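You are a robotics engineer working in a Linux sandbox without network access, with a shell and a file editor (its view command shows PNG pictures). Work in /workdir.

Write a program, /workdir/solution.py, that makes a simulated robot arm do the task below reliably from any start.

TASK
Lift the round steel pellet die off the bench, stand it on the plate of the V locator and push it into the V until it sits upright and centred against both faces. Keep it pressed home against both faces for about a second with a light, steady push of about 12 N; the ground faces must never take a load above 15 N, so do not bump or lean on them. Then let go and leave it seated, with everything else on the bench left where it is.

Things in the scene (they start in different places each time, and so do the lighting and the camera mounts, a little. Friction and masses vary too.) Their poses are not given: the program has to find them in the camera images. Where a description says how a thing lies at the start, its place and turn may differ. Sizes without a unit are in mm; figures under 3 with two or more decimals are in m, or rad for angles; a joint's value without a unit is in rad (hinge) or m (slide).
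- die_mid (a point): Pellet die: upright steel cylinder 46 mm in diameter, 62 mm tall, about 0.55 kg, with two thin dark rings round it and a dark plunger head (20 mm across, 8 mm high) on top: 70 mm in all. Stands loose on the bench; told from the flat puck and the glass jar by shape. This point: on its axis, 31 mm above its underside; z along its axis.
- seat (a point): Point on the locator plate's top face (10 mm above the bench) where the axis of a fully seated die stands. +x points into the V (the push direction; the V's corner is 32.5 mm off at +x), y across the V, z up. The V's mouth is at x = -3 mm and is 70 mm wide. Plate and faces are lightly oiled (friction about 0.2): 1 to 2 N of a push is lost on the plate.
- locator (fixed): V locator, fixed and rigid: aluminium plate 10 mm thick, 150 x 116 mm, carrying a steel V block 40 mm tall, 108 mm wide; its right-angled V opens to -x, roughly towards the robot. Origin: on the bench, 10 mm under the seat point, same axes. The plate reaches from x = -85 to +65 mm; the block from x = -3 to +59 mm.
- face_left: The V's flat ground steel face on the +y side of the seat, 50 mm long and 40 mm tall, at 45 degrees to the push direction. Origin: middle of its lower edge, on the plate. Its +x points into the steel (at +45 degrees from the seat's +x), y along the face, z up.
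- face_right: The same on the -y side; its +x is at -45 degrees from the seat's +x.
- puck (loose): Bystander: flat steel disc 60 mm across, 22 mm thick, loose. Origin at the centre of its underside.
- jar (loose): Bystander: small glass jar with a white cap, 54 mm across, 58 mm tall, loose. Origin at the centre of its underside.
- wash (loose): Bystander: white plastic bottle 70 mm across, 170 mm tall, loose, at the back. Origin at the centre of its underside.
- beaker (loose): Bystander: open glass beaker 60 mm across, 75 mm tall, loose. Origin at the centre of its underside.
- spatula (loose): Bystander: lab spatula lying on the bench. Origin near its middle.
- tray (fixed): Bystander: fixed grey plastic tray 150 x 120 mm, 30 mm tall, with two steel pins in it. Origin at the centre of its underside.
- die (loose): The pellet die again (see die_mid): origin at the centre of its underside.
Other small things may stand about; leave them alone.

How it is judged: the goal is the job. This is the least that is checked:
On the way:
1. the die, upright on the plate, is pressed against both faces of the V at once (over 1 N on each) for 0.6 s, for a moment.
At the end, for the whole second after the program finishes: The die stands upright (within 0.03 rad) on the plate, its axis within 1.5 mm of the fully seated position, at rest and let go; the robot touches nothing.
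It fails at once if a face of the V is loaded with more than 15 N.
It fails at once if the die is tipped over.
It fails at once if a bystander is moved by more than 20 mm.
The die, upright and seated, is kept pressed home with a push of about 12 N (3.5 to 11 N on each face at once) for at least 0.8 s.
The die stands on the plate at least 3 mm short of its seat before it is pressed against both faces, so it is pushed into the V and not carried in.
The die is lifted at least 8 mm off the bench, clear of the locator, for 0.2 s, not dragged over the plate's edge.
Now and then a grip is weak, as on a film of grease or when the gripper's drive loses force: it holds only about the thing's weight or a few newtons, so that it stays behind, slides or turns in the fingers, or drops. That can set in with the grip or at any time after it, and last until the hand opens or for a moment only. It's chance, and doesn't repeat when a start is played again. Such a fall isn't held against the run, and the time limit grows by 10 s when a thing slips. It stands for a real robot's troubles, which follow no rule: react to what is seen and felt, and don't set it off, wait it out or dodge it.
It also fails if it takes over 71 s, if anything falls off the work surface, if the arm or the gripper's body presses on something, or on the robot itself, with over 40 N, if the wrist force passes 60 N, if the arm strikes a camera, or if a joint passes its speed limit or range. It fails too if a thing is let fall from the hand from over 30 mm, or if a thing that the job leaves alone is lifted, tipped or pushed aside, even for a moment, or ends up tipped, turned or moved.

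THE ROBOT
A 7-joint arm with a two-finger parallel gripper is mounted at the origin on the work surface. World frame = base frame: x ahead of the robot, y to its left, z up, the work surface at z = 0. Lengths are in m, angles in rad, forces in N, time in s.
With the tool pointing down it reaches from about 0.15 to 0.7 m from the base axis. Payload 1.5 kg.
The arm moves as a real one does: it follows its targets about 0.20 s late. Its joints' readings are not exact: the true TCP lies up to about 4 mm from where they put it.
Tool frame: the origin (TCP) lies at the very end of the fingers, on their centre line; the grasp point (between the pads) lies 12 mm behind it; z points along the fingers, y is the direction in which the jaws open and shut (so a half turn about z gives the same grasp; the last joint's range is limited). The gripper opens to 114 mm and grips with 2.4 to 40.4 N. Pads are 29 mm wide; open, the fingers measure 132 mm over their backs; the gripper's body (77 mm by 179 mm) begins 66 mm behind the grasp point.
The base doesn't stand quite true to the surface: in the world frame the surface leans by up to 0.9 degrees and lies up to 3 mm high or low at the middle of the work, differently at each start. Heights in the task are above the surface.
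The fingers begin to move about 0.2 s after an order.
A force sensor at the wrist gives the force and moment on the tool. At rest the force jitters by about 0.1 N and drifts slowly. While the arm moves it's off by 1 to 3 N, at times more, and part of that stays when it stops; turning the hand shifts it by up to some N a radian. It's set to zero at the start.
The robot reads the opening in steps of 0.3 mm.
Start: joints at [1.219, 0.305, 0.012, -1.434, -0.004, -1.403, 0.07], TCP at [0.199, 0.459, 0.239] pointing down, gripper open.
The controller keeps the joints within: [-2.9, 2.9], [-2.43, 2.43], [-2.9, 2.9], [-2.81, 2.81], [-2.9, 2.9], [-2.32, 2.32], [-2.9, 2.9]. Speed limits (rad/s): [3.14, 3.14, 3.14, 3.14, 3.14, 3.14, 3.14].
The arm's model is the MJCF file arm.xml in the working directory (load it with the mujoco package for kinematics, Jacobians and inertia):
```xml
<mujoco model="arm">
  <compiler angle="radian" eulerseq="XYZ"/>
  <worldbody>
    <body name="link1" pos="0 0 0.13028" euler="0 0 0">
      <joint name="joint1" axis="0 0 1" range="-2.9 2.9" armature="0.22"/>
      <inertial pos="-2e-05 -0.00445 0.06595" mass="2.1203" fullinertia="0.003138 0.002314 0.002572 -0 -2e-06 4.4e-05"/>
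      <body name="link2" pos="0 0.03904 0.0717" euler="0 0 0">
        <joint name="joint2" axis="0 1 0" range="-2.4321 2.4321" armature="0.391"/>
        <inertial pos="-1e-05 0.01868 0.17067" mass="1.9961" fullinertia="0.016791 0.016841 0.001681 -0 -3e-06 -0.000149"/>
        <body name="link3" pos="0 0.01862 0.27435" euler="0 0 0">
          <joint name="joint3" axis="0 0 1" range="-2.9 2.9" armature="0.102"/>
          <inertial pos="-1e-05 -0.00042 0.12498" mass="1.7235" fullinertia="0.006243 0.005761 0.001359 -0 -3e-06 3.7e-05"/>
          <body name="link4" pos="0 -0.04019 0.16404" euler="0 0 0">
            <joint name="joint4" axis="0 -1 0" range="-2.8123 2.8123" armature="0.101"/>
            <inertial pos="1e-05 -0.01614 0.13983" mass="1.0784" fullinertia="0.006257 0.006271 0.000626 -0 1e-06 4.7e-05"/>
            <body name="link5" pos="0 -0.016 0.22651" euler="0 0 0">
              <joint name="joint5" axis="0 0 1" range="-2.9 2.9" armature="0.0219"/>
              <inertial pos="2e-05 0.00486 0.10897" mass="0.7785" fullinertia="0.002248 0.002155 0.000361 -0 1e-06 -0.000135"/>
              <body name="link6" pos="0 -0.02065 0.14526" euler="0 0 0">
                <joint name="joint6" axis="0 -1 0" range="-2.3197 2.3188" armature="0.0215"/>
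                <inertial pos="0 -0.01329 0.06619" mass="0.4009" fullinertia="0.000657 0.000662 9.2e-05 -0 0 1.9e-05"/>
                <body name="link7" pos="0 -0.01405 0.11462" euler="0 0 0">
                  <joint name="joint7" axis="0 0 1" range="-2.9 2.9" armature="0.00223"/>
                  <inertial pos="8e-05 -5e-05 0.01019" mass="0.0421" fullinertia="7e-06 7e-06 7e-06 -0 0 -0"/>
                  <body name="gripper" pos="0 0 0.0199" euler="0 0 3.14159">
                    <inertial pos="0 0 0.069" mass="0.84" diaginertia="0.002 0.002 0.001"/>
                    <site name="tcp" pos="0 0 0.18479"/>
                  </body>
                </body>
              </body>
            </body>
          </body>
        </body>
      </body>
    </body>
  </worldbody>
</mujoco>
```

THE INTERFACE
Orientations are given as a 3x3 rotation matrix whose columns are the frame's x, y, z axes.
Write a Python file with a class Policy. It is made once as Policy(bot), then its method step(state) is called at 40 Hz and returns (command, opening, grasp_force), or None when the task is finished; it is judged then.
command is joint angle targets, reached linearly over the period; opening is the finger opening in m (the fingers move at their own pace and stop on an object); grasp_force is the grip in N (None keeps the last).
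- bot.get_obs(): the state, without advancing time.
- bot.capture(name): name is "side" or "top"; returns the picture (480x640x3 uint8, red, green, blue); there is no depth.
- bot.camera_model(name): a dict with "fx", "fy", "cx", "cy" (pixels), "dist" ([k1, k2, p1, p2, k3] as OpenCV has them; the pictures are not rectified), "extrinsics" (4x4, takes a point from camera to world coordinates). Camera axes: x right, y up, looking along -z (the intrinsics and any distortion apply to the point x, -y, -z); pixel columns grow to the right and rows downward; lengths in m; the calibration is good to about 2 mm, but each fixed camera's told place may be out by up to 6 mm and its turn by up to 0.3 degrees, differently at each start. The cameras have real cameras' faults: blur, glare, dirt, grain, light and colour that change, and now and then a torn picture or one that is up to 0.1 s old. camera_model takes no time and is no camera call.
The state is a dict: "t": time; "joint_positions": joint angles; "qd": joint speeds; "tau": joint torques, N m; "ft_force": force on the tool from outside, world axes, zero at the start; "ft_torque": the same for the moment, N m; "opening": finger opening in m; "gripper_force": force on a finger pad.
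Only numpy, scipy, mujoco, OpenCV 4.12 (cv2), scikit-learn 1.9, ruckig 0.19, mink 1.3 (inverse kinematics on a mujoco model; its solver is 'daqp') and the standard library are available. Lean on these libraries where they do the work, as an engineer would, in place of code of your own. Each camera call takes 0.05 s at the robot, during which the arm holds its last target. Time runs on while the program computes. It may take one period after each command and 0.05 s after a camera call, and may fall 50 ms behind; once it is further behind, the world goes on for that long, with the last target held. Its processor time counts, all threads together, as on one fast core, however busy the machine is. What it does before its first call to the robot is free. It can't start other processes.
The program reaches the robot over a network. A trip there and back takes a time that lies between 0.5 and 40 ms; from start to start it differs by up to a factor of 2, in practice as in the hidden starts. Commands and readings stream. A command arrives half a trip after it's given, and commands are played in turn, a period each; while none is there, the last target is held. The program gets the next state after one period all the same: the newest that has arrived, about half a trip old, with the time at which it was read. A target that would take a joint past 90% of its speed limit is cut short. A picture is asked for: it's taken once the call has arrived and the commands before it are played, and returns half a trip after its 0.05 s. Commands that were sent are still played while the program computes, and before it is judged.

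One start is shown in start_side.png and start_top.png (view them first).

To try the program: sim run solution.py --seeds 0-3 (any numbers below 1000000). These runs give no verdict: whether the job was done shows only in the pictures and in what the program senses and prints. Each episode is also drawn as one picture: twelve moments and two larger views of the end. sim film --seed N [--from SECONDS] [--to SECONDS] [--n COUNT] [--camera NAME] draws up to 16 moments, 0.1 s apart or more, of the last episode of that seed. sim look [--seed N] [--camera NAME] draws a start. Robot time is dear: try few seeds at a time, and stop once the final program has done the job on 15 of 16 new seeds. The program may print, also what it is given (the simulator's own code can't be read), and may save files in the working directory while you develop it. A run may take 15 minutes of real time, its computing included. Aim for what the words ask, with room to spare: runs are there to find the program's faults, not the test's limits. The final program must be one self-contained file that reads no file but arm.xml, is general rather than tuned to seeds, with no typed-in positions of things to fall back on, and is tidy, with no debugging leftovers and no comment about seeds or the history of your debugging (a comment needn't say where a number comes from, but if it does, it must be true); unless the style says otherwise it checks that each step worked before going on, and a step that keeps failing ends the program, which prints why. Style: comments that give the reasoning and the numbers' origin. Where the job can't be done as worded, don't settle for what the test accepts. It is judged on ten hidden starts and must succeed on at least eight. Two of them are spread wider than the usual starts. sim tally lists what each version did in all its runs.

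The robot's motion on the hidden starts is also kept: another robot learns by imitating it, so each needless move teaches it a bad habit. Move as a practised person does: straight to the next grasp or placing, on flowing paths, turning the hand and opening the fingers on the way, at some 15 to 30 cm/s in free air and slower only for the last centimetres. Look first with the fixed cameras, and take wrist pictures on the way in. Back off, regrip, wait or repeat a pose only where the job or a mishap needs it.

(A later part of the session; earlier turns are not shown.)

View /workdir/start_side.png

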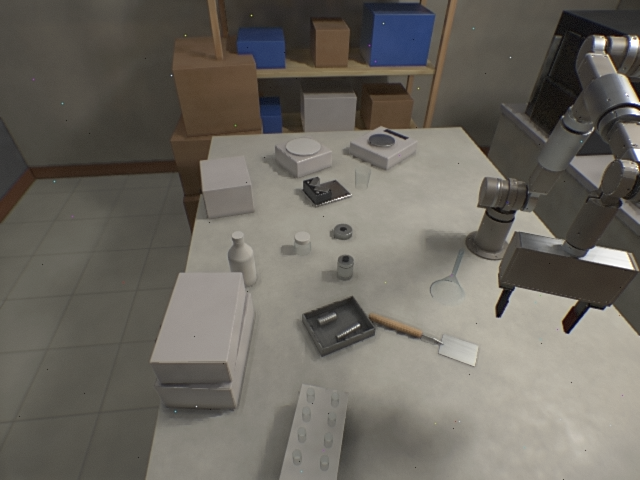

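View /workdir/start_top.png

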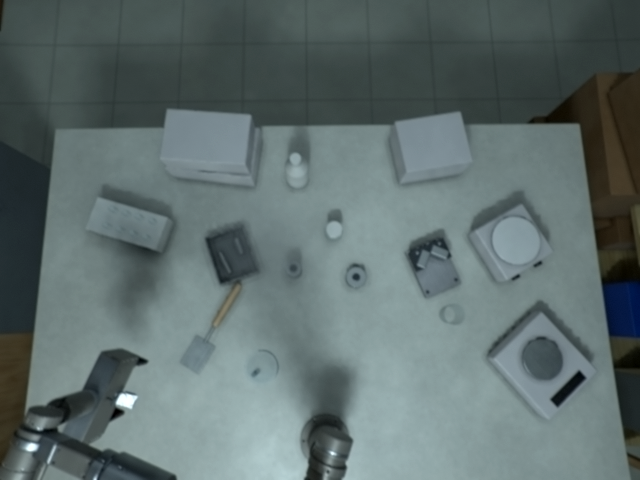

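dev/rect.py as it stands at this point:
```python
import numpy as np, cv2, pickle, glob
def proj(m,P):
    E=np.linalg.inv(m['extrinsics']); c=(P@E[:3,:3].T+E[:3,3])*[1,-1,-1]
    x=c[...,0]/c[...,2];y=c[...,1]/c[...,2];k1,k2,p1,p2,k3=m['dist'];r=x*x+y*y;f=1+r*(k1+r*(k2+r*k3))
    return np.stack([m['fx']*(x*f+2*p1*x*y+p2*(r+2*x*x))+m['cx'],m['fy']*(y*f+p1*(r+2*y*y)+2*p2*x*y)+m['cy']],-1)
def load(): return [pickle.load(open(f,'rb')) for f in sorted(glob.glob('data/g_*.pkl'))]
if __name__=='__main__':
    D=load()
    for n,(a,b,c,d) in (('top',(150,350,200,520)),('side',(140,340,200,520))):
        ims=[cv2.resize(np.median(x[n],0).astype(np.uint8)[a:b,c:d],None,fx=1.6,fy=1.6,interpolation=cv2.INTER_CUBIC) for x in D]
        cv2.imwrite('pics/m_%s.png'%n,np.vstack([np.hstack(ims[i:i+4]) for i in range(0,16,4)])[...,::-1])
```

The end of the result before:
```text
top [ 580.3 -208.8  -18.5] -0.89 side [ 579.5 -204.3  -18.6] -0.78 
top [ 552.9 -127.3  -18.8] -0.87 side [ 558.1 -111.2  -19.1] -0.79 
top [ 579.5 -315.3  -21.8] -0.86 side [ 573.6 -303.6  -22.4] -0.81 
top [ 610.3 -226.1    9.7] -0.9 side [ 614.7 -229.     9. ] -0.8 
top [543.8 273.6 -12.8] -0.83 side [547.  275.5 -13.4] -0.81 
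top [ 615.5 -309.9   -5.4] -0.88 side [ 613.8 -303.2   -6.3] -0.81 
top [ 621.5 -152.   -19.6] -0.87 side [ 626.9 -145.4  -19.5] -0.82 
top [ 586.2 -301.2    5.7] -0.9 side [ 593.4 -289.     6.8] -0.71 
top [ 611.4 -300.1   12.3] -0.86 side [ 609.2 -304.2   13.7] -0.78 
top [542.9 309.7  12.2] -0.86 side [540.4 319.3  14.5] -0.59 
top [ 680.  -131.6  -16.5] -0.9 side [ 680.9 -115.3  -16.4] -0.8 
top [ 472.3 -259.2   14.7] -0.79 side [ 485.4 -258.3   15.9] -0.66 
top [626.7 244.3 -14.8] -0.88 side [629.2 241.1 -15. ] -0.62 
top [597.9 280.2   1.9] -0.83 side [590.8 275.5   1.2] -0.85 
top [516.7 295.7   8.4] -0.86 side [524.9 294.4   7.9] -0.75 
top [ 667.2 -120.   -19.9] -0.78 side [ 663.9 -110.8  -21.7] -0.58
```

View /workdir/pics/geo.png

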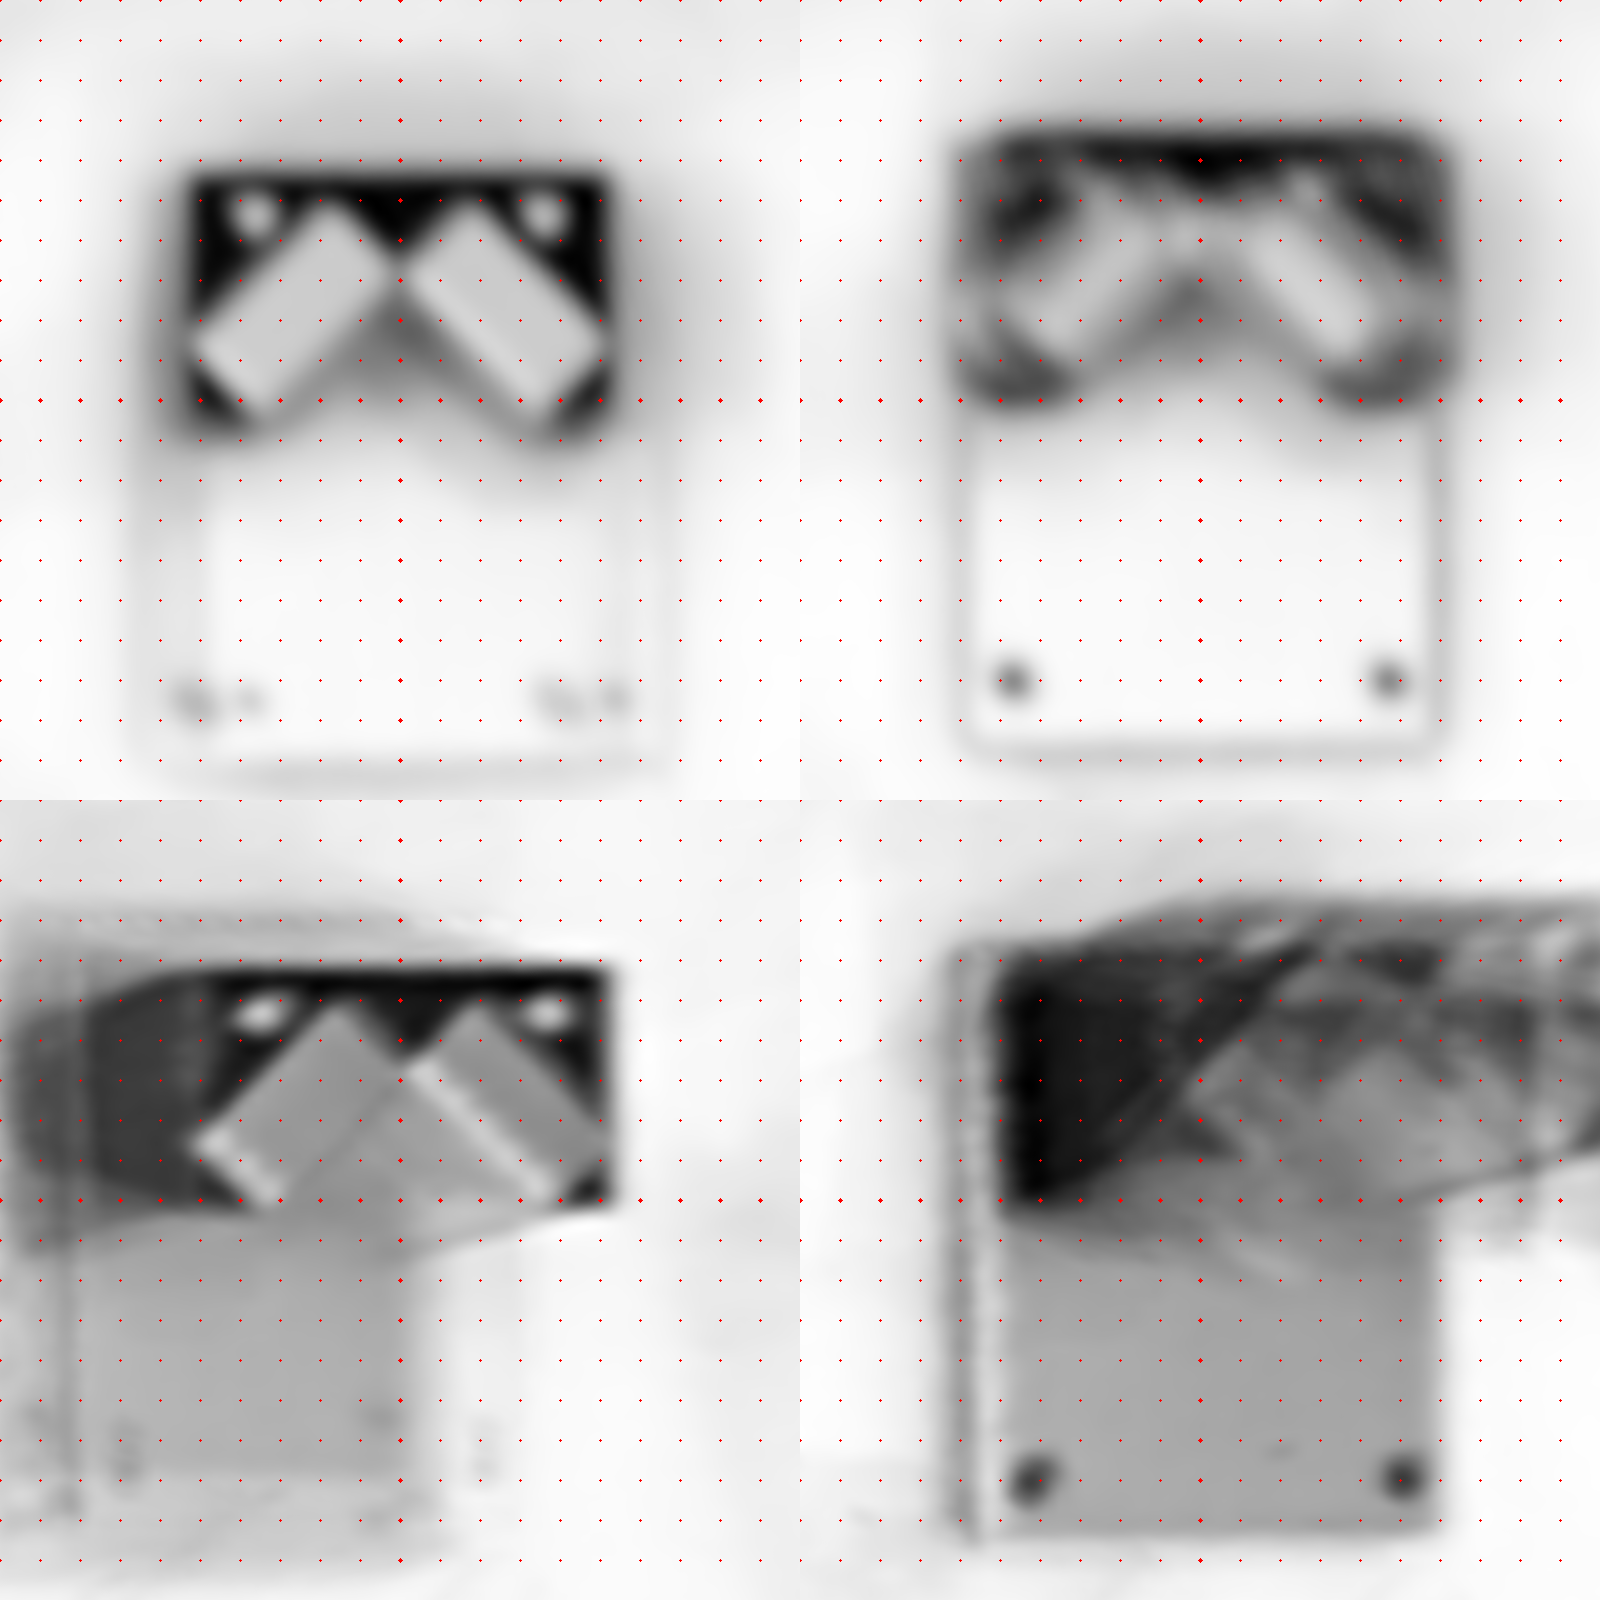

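```bash
cd /workdir; cat > dev/vis.py <<'E'
import cv2
import numpy as np
from scipy import ndimage, optimize

cv2.setNumThreads(1)

# ---------------------------------------------------------------- shapes (m, from the task text)
DIE_R, DIE_H = 0.023, 0.062
PLATE_H, BLOCK_H = 0.010, 0.040


def rot2(angle):
    c, s = np.cos(angle), np.sin(angle)
    return np.array([[c, -s], [s, c]])


# ---------------------------------------------------------------- vision
# A thing is modelled as short 3-D edge pieces, one per row: start (3), end (3), polarity.
# Polarity +1: brighter on the left of the piece as the camera sees it; -1: darker; 0: either.
def polyline(points, polarity, piece=0.010):
    rows = []
    for a, b in zip(np.array(points[:-1]), np.array(points[1:])):
        cuts = np.linspace(a, b, max(1, round(np.linalg.norm(b - a) / piece)) + 1)
        rows += [[*p, *q, polarity] for p, q in zip(cuts[:-1], cuts[1:])]
    return rows


def arc(radius, z, start, end, count, polarity, centre=(0.0, 0.0)):
    """Anticlockwise arc (degrees), so polarity +1 means brighter inside."""
    angles = np.radians(np.linspace(start, end, count + 1))
    radius /= np.cos((angles[1] - angles[0]) / 2)      # puts the chords' middles on the circle
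    return polyline([(centre[0] + radius * np.cos(a), centre[1] + radius * np.sin(a), z) for a in angles],
                    polarity, piece=1.0)


def flanks(low, high, count):
    """Both silhouette lines of a round thing between two (radius, height) pairs."""
    return [row for side in (1, -1) for row in polyline(
        [(0, side * low[0], low[1]), (0, side * high[0], high[1])], 0, (high[1] - low[1]) / count)]


NEAR, FAR = (-90, 90), (90, 270)       # round models have their +x turned towards the camera
# Sizes that the task doesn't give (the puck's hole, the jar's cap, the bottle's neck) were read off pictures.
ROUND = {
    "die": {
        "top": arc(.010, .067, 0, 360, 12, -1) + arc(DIE_R, DIE_H, *FAR, 7, 0) + arc(DIE_R, 0, *NEAR, 5, 0),
        "side": arc(.010, .070, *FAR, 4, -1) + arc(.010, DIE_H, *NEAR, 6, -1) + arc(DIE_R, DIE_H, *FAR, 6, 0)
        + flanks((DIE_R, 0), (DIE_R, DIE_H), 6) + arc(DIE_R, 0, *NEAR, 6, 0)},
    "puck": dict.fromkeys(("top", "side"), arc(.010, .022, 0, 360, 10, -1) + arc(.030, .022, *FAR, 9, 0)
                          + arc(.030, 0, *NEAR, 9, 0)),
    "jar": {
        "top": arc(.024, .058, 0, 360, 20, 1),
        "side": arc(.024, .058, *FAR, 8, 0) + arc(.024, .046, *NEAR, 8, 1) + arc(.024, .058, *NEAR, 6, 0)
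        + flanks((.027, 0), (.027, .040), 2) + arc(.027, 0, *NEAR, 4, 0)},
    "wash": {
        "top": arc(.016, .170, 0, 360, 10, 1) + arc(.035, .110, 45, 315, 8, 0) + arc(.035, 0, *NEAR, 8, 0),
        "side": arc(.016, .170, *FAR, 4, 0) + flanks((.035, .110), (.014, .145), 3)
        + flanks((.035, 0), (.035, .110), 7) + arc(.035, 0, *NEAR, 6, 0)},
    "beaker": dict.fromkeys(("top", "side"), arc(.030, .075, 0, 360, 14, 0) + arc(.028, 0, *NEAR, 6, 0)
                            + flanks((.028, 0), (.030, .075), 3)),
}


def locator_edges():
    """The block's dark top with its two light jaws and screws, and the plate with its two dark screws.

    The jaws' depth (24 mm) and the screws' places were measured in rectified pictures.
    """
    top, k = PLATE_H + BLOCK_H, np.sqrt(0.5)
    rows = []
    for side in (1, -1):
        corner, along, into = np.array([.0325, 0, top]), np.array([-k, side * k, 0]), np.array([k, side * k, 0])
        jaw = [corner, corner + .024 * into, corner + .024 * into + .05 * along, corner + .05 * along]
        rows += polyline(jaw, side, .008)
        rows += polyline([(.059, 0, top), (.059, side * .054, top), (.030, side * .054, top)], -side, .014)
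        rows += polyline([(-.015, side * .058, PLATE_H), (-.085, side * .058, PLATE_H), (-.085, 0, PLATE_H)], 0, .03)
        rows += arc(.005, top + .001, 0, 360, 4, 1, (.047, side * .036))
        rows += arc(.005, PLATE_H, 0, 360, 5, -1, (-.070, side * .047))
    return np.array(rows)


LOCATOR = locator_edges()
TRAY = np.array(polyline([(.075, .06, .03), (-.075, .06, .03), (-.075, -.06, .03), (.075, -.06, .03),
                          (.075, .06, .03)], -1, .02))


class View:
    """One camera's picture, reduced to edge directions, which change little with the light."""

    def __init__(self, bot, name, frames=3):
        model = bot.camera_model(name)
        # The median of three outvotes a torn picture.
        grey = np.median([bot.capture(name).mean(2, dtype=np.float32) for _ in range(frames)], axis=0)
        K = np.array([[model["fx"], 0, model["cx"]], [0, model["fy"], model["cy"]], [0, 0, 1]])
        maps = cv2.initUndistortRectifyMap(K, np.asarray(model["dist"]), None, K, grey.shape[::-1], cv2.CV_32F)
        grey = cv2.remap(grey, *maps, cv2.INTER_CUBIC, borderMode=cv2.BORDER_REPLICATE)
        self.name = name
        self.eye = np.asarray(model["extrinsics"])[:3, 3]
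        self.matrix = (K @ np.diag([1, -1, -1]) @ np.linalg.inv(model["extrinsics"])[:3]).astype(np.float32)
        self.log = np.log(np.maximum(grey, 0) + 10)
        self.coarse = self._edges(1.2, 0.015)

    def _edges(self, blur, floor):
        smooth = cv2.GaussianBlur(self.log, (0, 0), blur)
        g = np.dstack([cv2.Sobel(smooth, -1, 1, 0, scale=1 / 8), cv2.Sobel(smooth, -1, 0, 1, scale=1 / 8)])
        return g / np.sqrt((g * g).sum(2, keepdims=True) + floor ** 2)

    def score(self, edges, poses, field):
        """Mean agreement (up to 1) of the picture with the edges, for each pose (x, y, z, yaw)."""
        edges, poses = np.asarray(edges, np.float32), np.atleast_2d(poses).astype(np.float32)
        c, s = np.cos(poses[:, 3:]), np.sin(poses[:, 3:])
        M = self.matrix
        placed = np.stack([c * M[:, 0] + s * M[:, 1], c * M[:, 1] - s * M[:, 0], 0 * c + M[:, 2],
                           poses[:, :3] @ M[:, :3].T + M[:, 3]], axis=2).transpose(1, 0, 2)
        ones = np.ones((len(edges), 1), np.float32)
        a, b = (placed @ np.hstack([p, ones]).T for p in (edges[:, :3], edges[:, 3:6]))
        a, b = a[:2] / a[2], b[:2] / b[2]
        g = cv2.remap(field, *((a + b) / 2), cv2.INTER_LINEAR)
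        du, dv = b - a
        across = (g[..., 0] * dv - g[..., 1] * du) / np.sqrt(du * du + dv * dv + 1e-6)
        return np.where(edges[:, 6] == 0, np.abs(across), across * edges[:, 6]).mean(1)

    def facing(self, xy, z=0.0):
        """Poses that turn a round model's +x to the camera."""
        xy = np.atleast_2d(xy)
        return np.c_[xy, np.full(len(xy), z), np.arctan2(self.eye[1] - xy[:, 1], self.eye[0] - xy[:, 0])]
E
cat > dev/t1.py <<'E'
import sys,time; sys.path.insert(0,'dev')
from rect import *
from vis import *
class Bot:
    def __init__(s,d): s.d=d;s.i=0
    def camera_model(s,n): return s.d[n+'_m']
    def capture(s,n): s.i+=1; return s.d[n][s.i%len(s.d[n])]
if __name__=='__main__':
  G=np.stack(np.meshgrid(np.arange(.25,.85,.005),np.arange(-.5,.5,.005),indexing='ij'),-1);xy=G.reshape(-1,2)
  tiles={}
  for d in load():
    t=time.time();b=Bot(d);V=[View(b,n) for n in('top','side')];out=''
    for k,mod in ROUND.items():
        S=[v.score(mod[v.name],v.facing(xy),v.coarse).reshape(G.shape[:2]) for v in V]
        T=(S[0]+ndimage.maximum_filter(S[1],(5,9)))/2
        i=np.unravel_index(T.argmax(),T.shape);p=G[i];s=T[i]
        T[np.linalg.norm(G-p,axis=2)<.04]=0
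        out+='%s %.2f %.2f %.2f/%.2f | '%(k,*p,s,T.max())
        for v,Sv in zip(V,S):
            Sv=np.where(abs(G-p).max(2)<.022,Sv,-1);q=G[np.unravel_index(Sv.argmax(),Sv.shape)]
            po=v.facing(q)[0];E=np.array(mod[v.name]);P=(E[:,:3]+E[:,3:6])/2;P[:,:2]=P[:,:2]@rot2(po[3]).T+q
            uv=proj(d[v.name+'_m'],P);c=uv.mean(0).astype(int);h=36 if k=='wash' else 20;f=120/h
            im=np.mean(d[v.name],0)[c[1]-h:c[1]+h,c[0]-h:c[0]+h];im=cv2.resize(cv2.normalize(im,None,0,255,32).astype(np.uint8),(240,240),interpolation=2)
            for u in uv: cv2.circle(im,tuple(((u-c+h+.5)*f).astype(int)),1,(0,0,255),-1)
            tiles.setdefault(k,[]).append(im)
    print(out,round(time.time()-t,2))
  cv2.imwrite('pics/t1.png',np.vstack([np.hstack(tiles[k][i:i+8]) for k in('puck','jar','wash','beaker') for i in (0,8)]))
E
OMP_NUM_THREADS=1 python3 dev/t1.py
```

View /workdir/pics/t1.png

```text
die 0.57 0.02 0.96/0.75 | puck 0.40 -0.06 0.95/0.82 | jar 0.49 0.03 0.85/0.60 | wash 0.78 0.05 0.74/0.64 | beaker 0.62 -0.18 0.83/0.75 |  0.78
die 0.44 0.02 0.97/0.73 | puck 0.36 0.07 0.94/0.79 | jar 0.60 -0.00 0.72/0.58 | wash 0.75 -0.02 0.73/0.66 | beaker 0.60 -0.10 0.76/0.76 |  0.45
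die 0.51 0.01 0.84/0.74 | puck 0.48 -0.07 0.88/0.75 | jar 0.58 0.05 0.83/0.64 | wash 0.76 0.04 0.69/0.57 | beaker 0.50 0.01 0.78/0.76 |  0.41
die 0.52 0.10 0.94/0.75 | puck 0.47 -0.06 0.95/0.77 | jar 0.55 0.01 0.69/0.65 | wash 0.80 -0.02 0.68/0.61 | beaker 0.63 -0.18 0.78/0.77 |  0.4
die 0.59 0.00 0.95/0.73 | puck 0.45 -0.06 0.94/0.78 | jar 0.46 0.07 0.75/0.71 | wash 0.76 -0.03 0.69/0.68 | beaker 0.52 -0.20 0.77/0.77 |  0.42
die 0.55 -0.15 0.91/0.72 | puck 0.46 0.10 0.91/0.75 | jar 0.64 0.23 0.73/0.67 | wash 0.79 -0.01 0.76/0.62 | beaker 0.65 -0.27 0.82/0.76 |  0.46
die 0.69 0.09 0.95/0.73 | puck 0.48 0.05 0.93/0.78 | jar 0.44 -0.08 0.67/0.64 | wash 0.80 0.02 0.79/0.65 | beaker 0.66 -0.12 0.78/0.78 |  0.4
die 0.52 -0.11 0.96/0.75 | puck 0.46 0.06 0.94/0.83 | jar 0.57 0.02 0.72/0.61 | wash 0.73 -0.01 0.62/0.61 | beaker 0.52 -0.10 0.79/0.79 |  0.44
die 0.45 0.12 0.88/0.72 | puck 0.44 -0.11 0.83/0.77 | jar 0.55 -0.03 0.70/0.68 | wash 0.76 0.09 0.68/0.64 | beaker 0.62 -0.25 0.79/0.79 |  0.44
die 0.48 0.03 0.89/0.71 | puck 0.46 -0.06 0.88/0.80 | jar 0.61 -0.00 0.76/0.67 | wash 0.72 -0.02 0.64/0.59 | beaker 0.48 0.02 0.83/0.72 |  0.45
die 0.48 -0.02 0.93/0.73 | puck 0.60 0.02 0.93/0.77 | jar 0.45 -0.10 0.79/0.69 | wash 0.77 0.02 0.78/0.57 | beaker 0.72 -0.10 0.80/0.79 |  0.44
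die 0.52 0.12 0.89/0.69 | puck 0.44 -0.09 0.83/0.76 | jar 0.57 0.32 0.65/0.60 | wash 0.72 -0.05 0.73/0.57 | beaker 0.54 0.13 0.74/0.72 |  0.42
die 0.46 -0.06 0.88/0.75 | puck 0.63 0.04 0.88/0.77 | jar 0.44 0.12 0.85/0.66 | wash 0.72 0.03 0.83/0.67 | beaker 0.63 0.23 0.82/0.77 |  0.37
die 0.63 0.09 0.94/0.75 | puck 0.47 -0.07 0.93/0.77 | jar 0.45 0.04 0.77/0.64 | wash 0.82 0.09 0.71/0.66 | beaker 0.54 -0.19 0.79/0.78 |  0.42
die 0.64 -0.04 0.91/0.75 | puck 0.45 0.08 0.92/0.74 | jar 0.52 -0.29 0.64/0.59 | wash 0.74 -0.01 0.78/0.61 | beaker 0.45 -0.23 0.79/0.78 |  0.41
die 0.52 0.06 0.85/0.71 | puck 0.46 -0.03 0.87/0.74 | jar 0.58 0.30 0.70/0.67 | wash 0.72 -0.00 0.77/0.64 | beaker 0.35 -0.36 0.78/0.74 |  0.4
```

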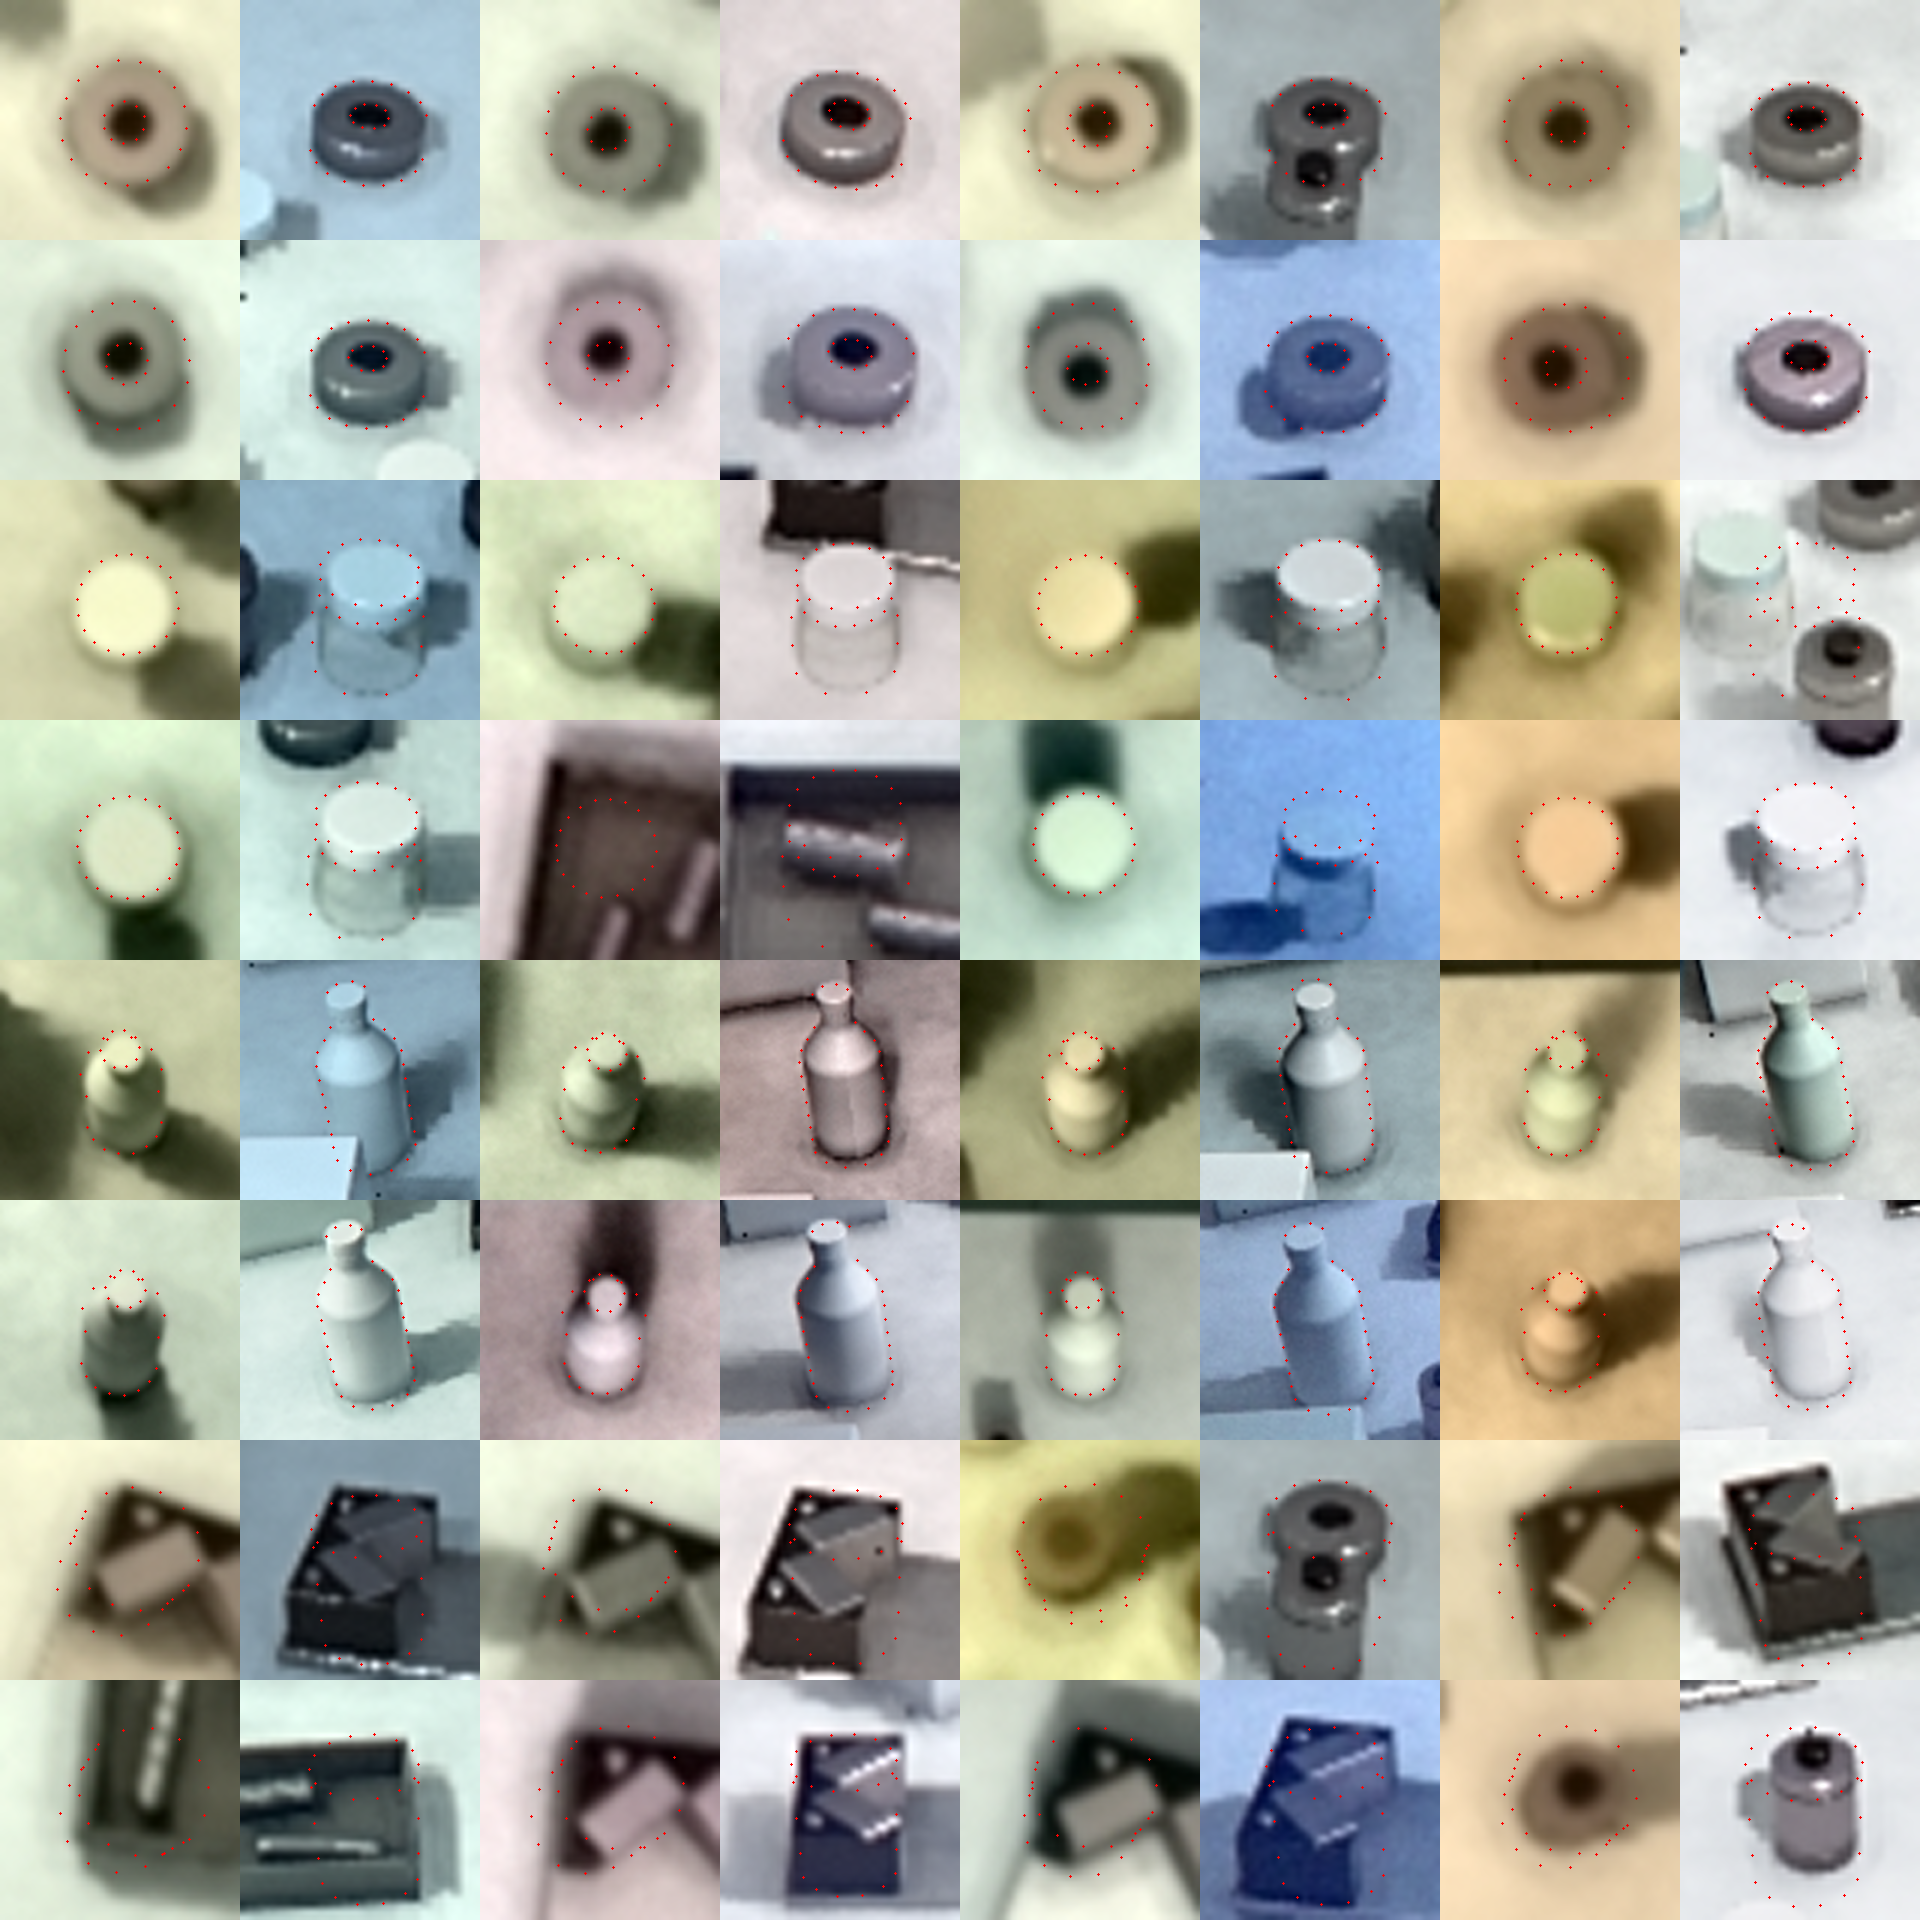

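```bash
cd /workdir; python3 - <<'E'
s=open('dev/vis.py').read()
s=s.replace('''        self.coarse = self._edges(1.2, 0.015)
''','''        # Gradients (of log brightness, per pixel) well above the floor count in full. The search wants broad
        # edges, glass and white plastic a low floor, and the last fit a high one, so that edges keep their peaks.
        self.broad = self._edges(1.2, 0.015)
        self.faint = self._edges(0.9, 0.005)
        self.sharp = self._edges(0.7, 0.08)
''')
s=s.replace('''        across = (g[..., 0] * dv - g[..., 1] * du) / np.sqrt(du * du + dv * dv + 1e-6)
        return np.where(edges[:, 6] == 0, np.abs(across), across * edges[:, 6]).mean(1)
''','''        du, dv = (b - a) / np.sqrt(((b - a) ** 2).sum(0) + 1e-6)
        across, along = g[..., 0] * dv - g[..., 1] * du, g[..., 0] * du + g[..., 1] * dv
        # Edges that cross the piece count against it; otherwise clutter would match pieces of either polarity.
        return (np.where(edges[:, 6] == 0, np.abs(across), across * edges[:, 6]) - 0.5 * np.abs(along)).mean(1)
''')
s=s.replace("arc(.010, .022, 0, 360, 10, -1) + arc(.030, .022, *FAR, 9, 0)","arc(.011, .022, 0, 360, 10, -1) + arc(.029, .022, *FAR, 9, 0)").replace("arc(.030, 0, *NEAR, 9, 0))","arc(.029, 0, *NEAR, 9, 0))")
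s=s.replace("arc(.016, .170","arc(.015, .170").replace("arc(.035, .110, 45","arc(.034, .105, 45").replace("flanks((.035, .110), (.014, .145), 3)","flanks((.034, .105), (.013, .140), 3)").replace("flanks((.035, 0), (.035, .110), 7)","flanks((.034, 0), (.034, .105), 7)")
s+='''
    def refine(self, edges, pose, turn=False):
        """Best fit near a pose: (pose, score). The yaw is fitted only if asked."""
        axes = np.diag([.001, .001, 0, .02])[[0, 1, 3] if turn else [0, 1]]
        n = len(axes)
        fit = optimize.minimize(lambda v: -self.score(edges, pose + v @ axes, self.sharp)[0], np.zeros(n),
                                method="Nelder-Mead", options={"initial_simplex": np.eye(n + 1, n, -1) * 2,
                                                               "xatol": 0.1, "fatol": 1e-3})
        pose = pose + fit.x @ axes
        return pose, self.score(edges, pose, self.broad)[0]


def grid(xs, ys):
    return np.stack(np.meshgrid(xs, ys, indexing="ij"), axis=-1)


BENCH = grid(np.arange(0.20, 0.88, 0.005), np.arange(-0.52, 0.52, 0.005))
# The cameras' mounts are each out by up to 6 mm and 0.3 degrees, so they may disagree by this much in x and y.
DISAGREE = np.array([0.015, 0.025])


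def fuse(top, side):
    """Weighted mean of the two cameras' places. The side camera looks along y, and is the worse there."""
    return top[:2] + np.array([0.5, 0.25]) * (side[:2] - top[:2])


def find_round(views, name, free):
    """Best place for a round thing among the free cells of BENCH: (x y, score, each camera's pose)."""
    scores = []
    for view in views:
        score = np.full(free.shape, -1, np.float32)
        field = view.broad if name in ("die", "puck") else view.faint
        score[free] = view.score(ROUND[name][view.name], view.facing(BENCH[free]), field)
        scores.append(score)
    window = tuple(2 * np.round(DISAGREE / 0.005).astype(int) + 1)
    both = (scores[0] + ndimage.maximum_filter(scores[1], window)) / 2
    best = np.unravel_index(both.argmax(), both.shape)
    near = (np.abs(BENCH - BENCH[best]) <= DISAGREE + 1e-6).all(2)
    cells = BENCH[best], BENCH[near][scores[1][near].argmax()]
    poses = [view.facing(cell)[0] for view, cell in zip(views, cells)]
    if name == "die":
        poses = [view.refine(ROUND[name][view.name], pose)[0] for view, pose in zip(views, poses)]
    return fuse(*poses), both[best], poses


def search(view, edges, cells, yaws):
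    """The pose among cells x yaws that fits the picture best."""
    poses = [np.c_[cells, np.zeros(len(cells)), np.full(len(cells), yaw)] for yaw in yaws]
    scores = np.concatenate([view.score(edges, p, view.broad) for p in poses])
    return np.concatenate(poses)[scores.argmax()]


def around(pose, reach, step):
    return pose[:2] + grid(*(np.arange(-r, r + step / 2, step) for r in reach)).reshape(-1, 2)


def find_locator(top, side):
    """(x y, yaw, score, each camera's pose) of the seat."""
    dark_block = ndimage.minimum_filter(top.log, 31) < cv2.blur(top.log, (91, 91)) - 0.25
    cells = BENCH.reshape(-1, 2)
    u, v, w = top.matrix @ np.c_[cells, np.full(len(cells), BLOCK_H), np.ones(len(cells))].T
    cells = cells[ndimage.map_coordinates(dark_block, [v / w, u / w], order=0)]
    rough = search(top, LOCATOR[LOCATOR[:, 6] != 0][::2], cells, np.radians(np.arange(-72, 73, 8)))
    rough = search(top, LOCATOR, around(rough, (.008, .008), .002), rough[3] + np.radians(np.arange(-8, 9, 2)))
    above, top_score = top.refine(LOCATOR, rough, turn=True)
    beside, side_score = side.refine(LOCATOR, search(side, LOCATOR, around(above, DISAGREE, .002), [above[3]]), True)
    return above,top_score,beside,side_score
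'''
open('dev/vis.py','w').write(s)
E
cat > dev/t2.py <<'E'
import sys,time; sys.path.insert(0,'dev')
from t1 import *
np.set_printoptions(precision=1,suppress=True)
for d in load():
    t=time.time();b=Bot(d);V=[View(b,n) for n in('top','side')]
    a,ts,bs,ss=find_locator(*V);t1=time.time()-t
    free=~(abs((BENCH-a[:2])@rot2(a[3])-[-.01,0])<[.085,.07]).all(2)
    tr=search(V[0],TRAY,BENCH[::2,::2][free[::2,::2]],np.radians(np.arange(0,180,10)));tr,trs=V[0].refine(TRAY,tr,True)
    free&=~(abs((BENCH-tr[:2])@rot2(tr[3]))<[.09,.075]).all(2)
    print('loc',a[[0,1,3]]*[1e3,1e3,57.3],(bs-a)[[0,1,3]]*[1e3,1e3,57.3],'%.2f %.2f'%(ts,ss),'tray',tr[:2]*1e3,'%.2f'%trs,round(t1,2))
    o='    '
    for k in ROUND:
        p,s,po=find_round(V,k,free);free&=np.linalg.norm(BENCH-p,axis=2)>.05
        s2=find_round(V,k,free)[1]
        o+='%s %d %d %.2f/%.2f %s| '%(k,*p*1e3,s,s2,(po[1]-po[0])[:2]*1e3 if k=='die' else '')
    print(o,round(time.time()-t,2))
E
OMP_NUM_THREADS=1 python3 dev/t2.py
```

```text
loc [ 580.9 -209.   -17.8] [ 0.3  4.  -0. ] 0.76 0.40 tray [531.7 213.4] 0.82 1.28
    die 566 22 0.89/0.55 [0.9 5.9]| puck 395 -58 0.88/0.53 | jar 490 31 0.82/0.55 | wash 772 48 0.65/0.49 | beaker 310 -368 0.70/0.61 |  2.83
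loc [ 553.8 -127.2  -18.4] [ 5.3 13.4  0.7] 0.81 0.47 tray [521.5 161.9] 0.88 0.63
    die 443 22 0.92/0.53 [ 5.4 10.9]| puck 355 72 0.87/0.47 | jar 595 1 0.66/0.48 | wash 755 -22 0.73/0.50 | beaker 405 -324 0.75/0.54 |  1.74
loc [ 578.8 -314.7  -21.8] [-4.2 10.3  0. ] 0.83 0.51 tray [634.1 209.3] 0.79 0.57
    die 501 12 0.75/0.48 [-5.1  3.5]| puck 477 -74 0.75/0.52 | jar 577 55 0.83/0.55 | wash 757 38 0.68/0.46 | beaker 350 -354 0.66/0.59 |  1.75
loc [ 610.1 -226.2    9.7] [ 5.5 -5.2  0.9] 0.75 0.40 tray [562.1 288.7] 0.89 0.39
    die 515 96 0.85/0.63 [ 4.3 -7.5]| puck 467 -67 0.86/0.50 | jar 550 5 0.63/0.56 | wash 797 -26 0.63/0.48 | beaker 397 -368 0.76/0.60 |  1.22
loc [543.2 274.7 -12.8] [ 3.2 -0.   1.1] 0.71 0.77 tray [ 564.1 -248. ] 0.94 0.48
    die 594 0 0.86/0.52 [5.9 2.2]| puck 457 -59 0.84/0.56 | jar 457 65 0.71/0.46 | wash 757 -31 0.66/0.51 | beaker 380 -399 0.74/0.61 |  1.34
loc [ 614.2 -310.7   -5. ] [0.3 4.6 0.1] 0.77 0.43 tray [604.6 216.3] 0.96 0.38
    die 544 -148 0.81/0.50 [0.8 3.4]| puck 467 96 0.82/0.47 | jar 585 15 0.60/0.57 | wash 782 -9 0.68/0.54 | beaker 345 -354 0.74/0.58 |  1.17
loc [ 620.3 -152.4  -19.3] [6.7 4.5 1.6] 0.78 0.52 tray [562.  184.9] 0.95 0.4
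    die 694 92 0.86/0.54 [6.1 4.7]| puck 477 45 0.84/0.58 | jar 442 -82 0.65/0.51 | wash 795 21 0.71/0.47 | beaker 375 -344 0.81/0.59 |  1.12
loc [ 588.  -301.5    6. ] [ 6.9 10.7 -0.8] 0.73 0.29 tray [571.1 325.5] 0.60 0.37
    die 525 -107 0.87/0.56 [4.5 5.5]| puck 455 65 0.86/0.56 | jar 567 20 0.74/0.54 | wash 737 -17 0.63/0.47 | beaker 367 -333 0.73/0.53 |  1.2
loc [ 610.5 -301.5   13.5] [-2.6 -4.6  1.4] 0.72 0.46 tray [602.9 132.5] 0.94 0.41
    die 444 115 0.75/0.55 [-3.6 -4.6]| puck 440 -106 0.69/0.63 | jar 547 -38 0.67/0.52 | wash 757 85 0.60/0.47 | beaker 332 -382 0.78/0.60 |  1.14
loc [542.6 310.7  12.5] [-2.4  9.6  1.7] 0.77 0.64 tray [ 497.2 -310.2] 0.92 0.41
    die 478 34 0.77/0.50 [-0.4 11.4]| puck 455 -62 0.76/0.48 | jar 612 -1 0.73/0.58 | wash 720 -11 0.61/0.46 | beaker 315 -342 0.72/0.69 |  1.23
loc [ 679.9 -130.7  -16.1] [ 1.5 13.   1.8] 0.77 0.53 tray [535.9 291.1] 0.91 0.36
    die 482 -22 0.82/0.55 [0.4 6.7]| puck 595 21 0.85/0.53 | jar 447 -104 0.75/0.58 | wash 772 20 0.72/0.52 | beaker 370 -338 0.65/0.55 |  1.1
loc [ 470.2 -261.1   16.2] [13.9  0.5  1.1] 0.78 0.41 tray [538.7 300.1] 0.93 0.34
    die 526 114 0.81/0.46 [12.8  0.9]| puck 442 -93 0.76/0.49 | jar 572 12 0.66/0.50 | wash 722 -49 0.68/0.49 | beaker 342 -339 0.77/0.58 |  1.21
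loc [626.4 244.8 -15.1] [ 1.3 -2.1  0.6] 0.84 0.81 tray [ 826.3 -195.4] 0.74 0.46
    die 462 -61 0.76/0.54 [ 3.3 -4.6]| puck 632 45 0.76/0.59 | jar 435 117 0.80/0.54 | wash 725 26 0.76/0.53 | beaker 367 -326 0.80/0.60 |  1.2
loc [596.6 279.7   2.4] [-7.  -5.1  0.9] 0.80 0.74 tray [ 590.5 -240.3] 0.96 0.41
    die 625 87 0.86/0.61 [-6.7 -2.9]| puck 467 -77 0.85/0.49 | jar 442 33 0.71/0.49 | wash 815 82 0.63/0.46 | beaker 305 -371 0.70/0.56 |  1.38
loc [516.6 296.6   8.5] [ 7.2 -3.4  0.5] 0.77 0.74 tray [ 483.6 -294.6] 0.88 0.48
    die 641 -43 0.80/0.60 [ 9.6 -6.9]| puck 445 75 0.82/0.58 | jar 480 -58 0.55/0.48 | wash 737 -9 0.72/0.52 | beaker 357 -382 0.79/0.57 |  1.31
loc [ 666.  -119.   -21.2] [-3.5  7.5  1.2] 0.77 0.30 tray [550.  296.6] 0.92 0.44
    die 515 56 0.74/0.53 [-0.7  5.4]| puck 457 -33 0.79/0.57 | jar 602 35 0.54/0.50 | wash 717 -2 0.71/0.48 | beaker 345 -356 0.82/0.55 |  1.15
```

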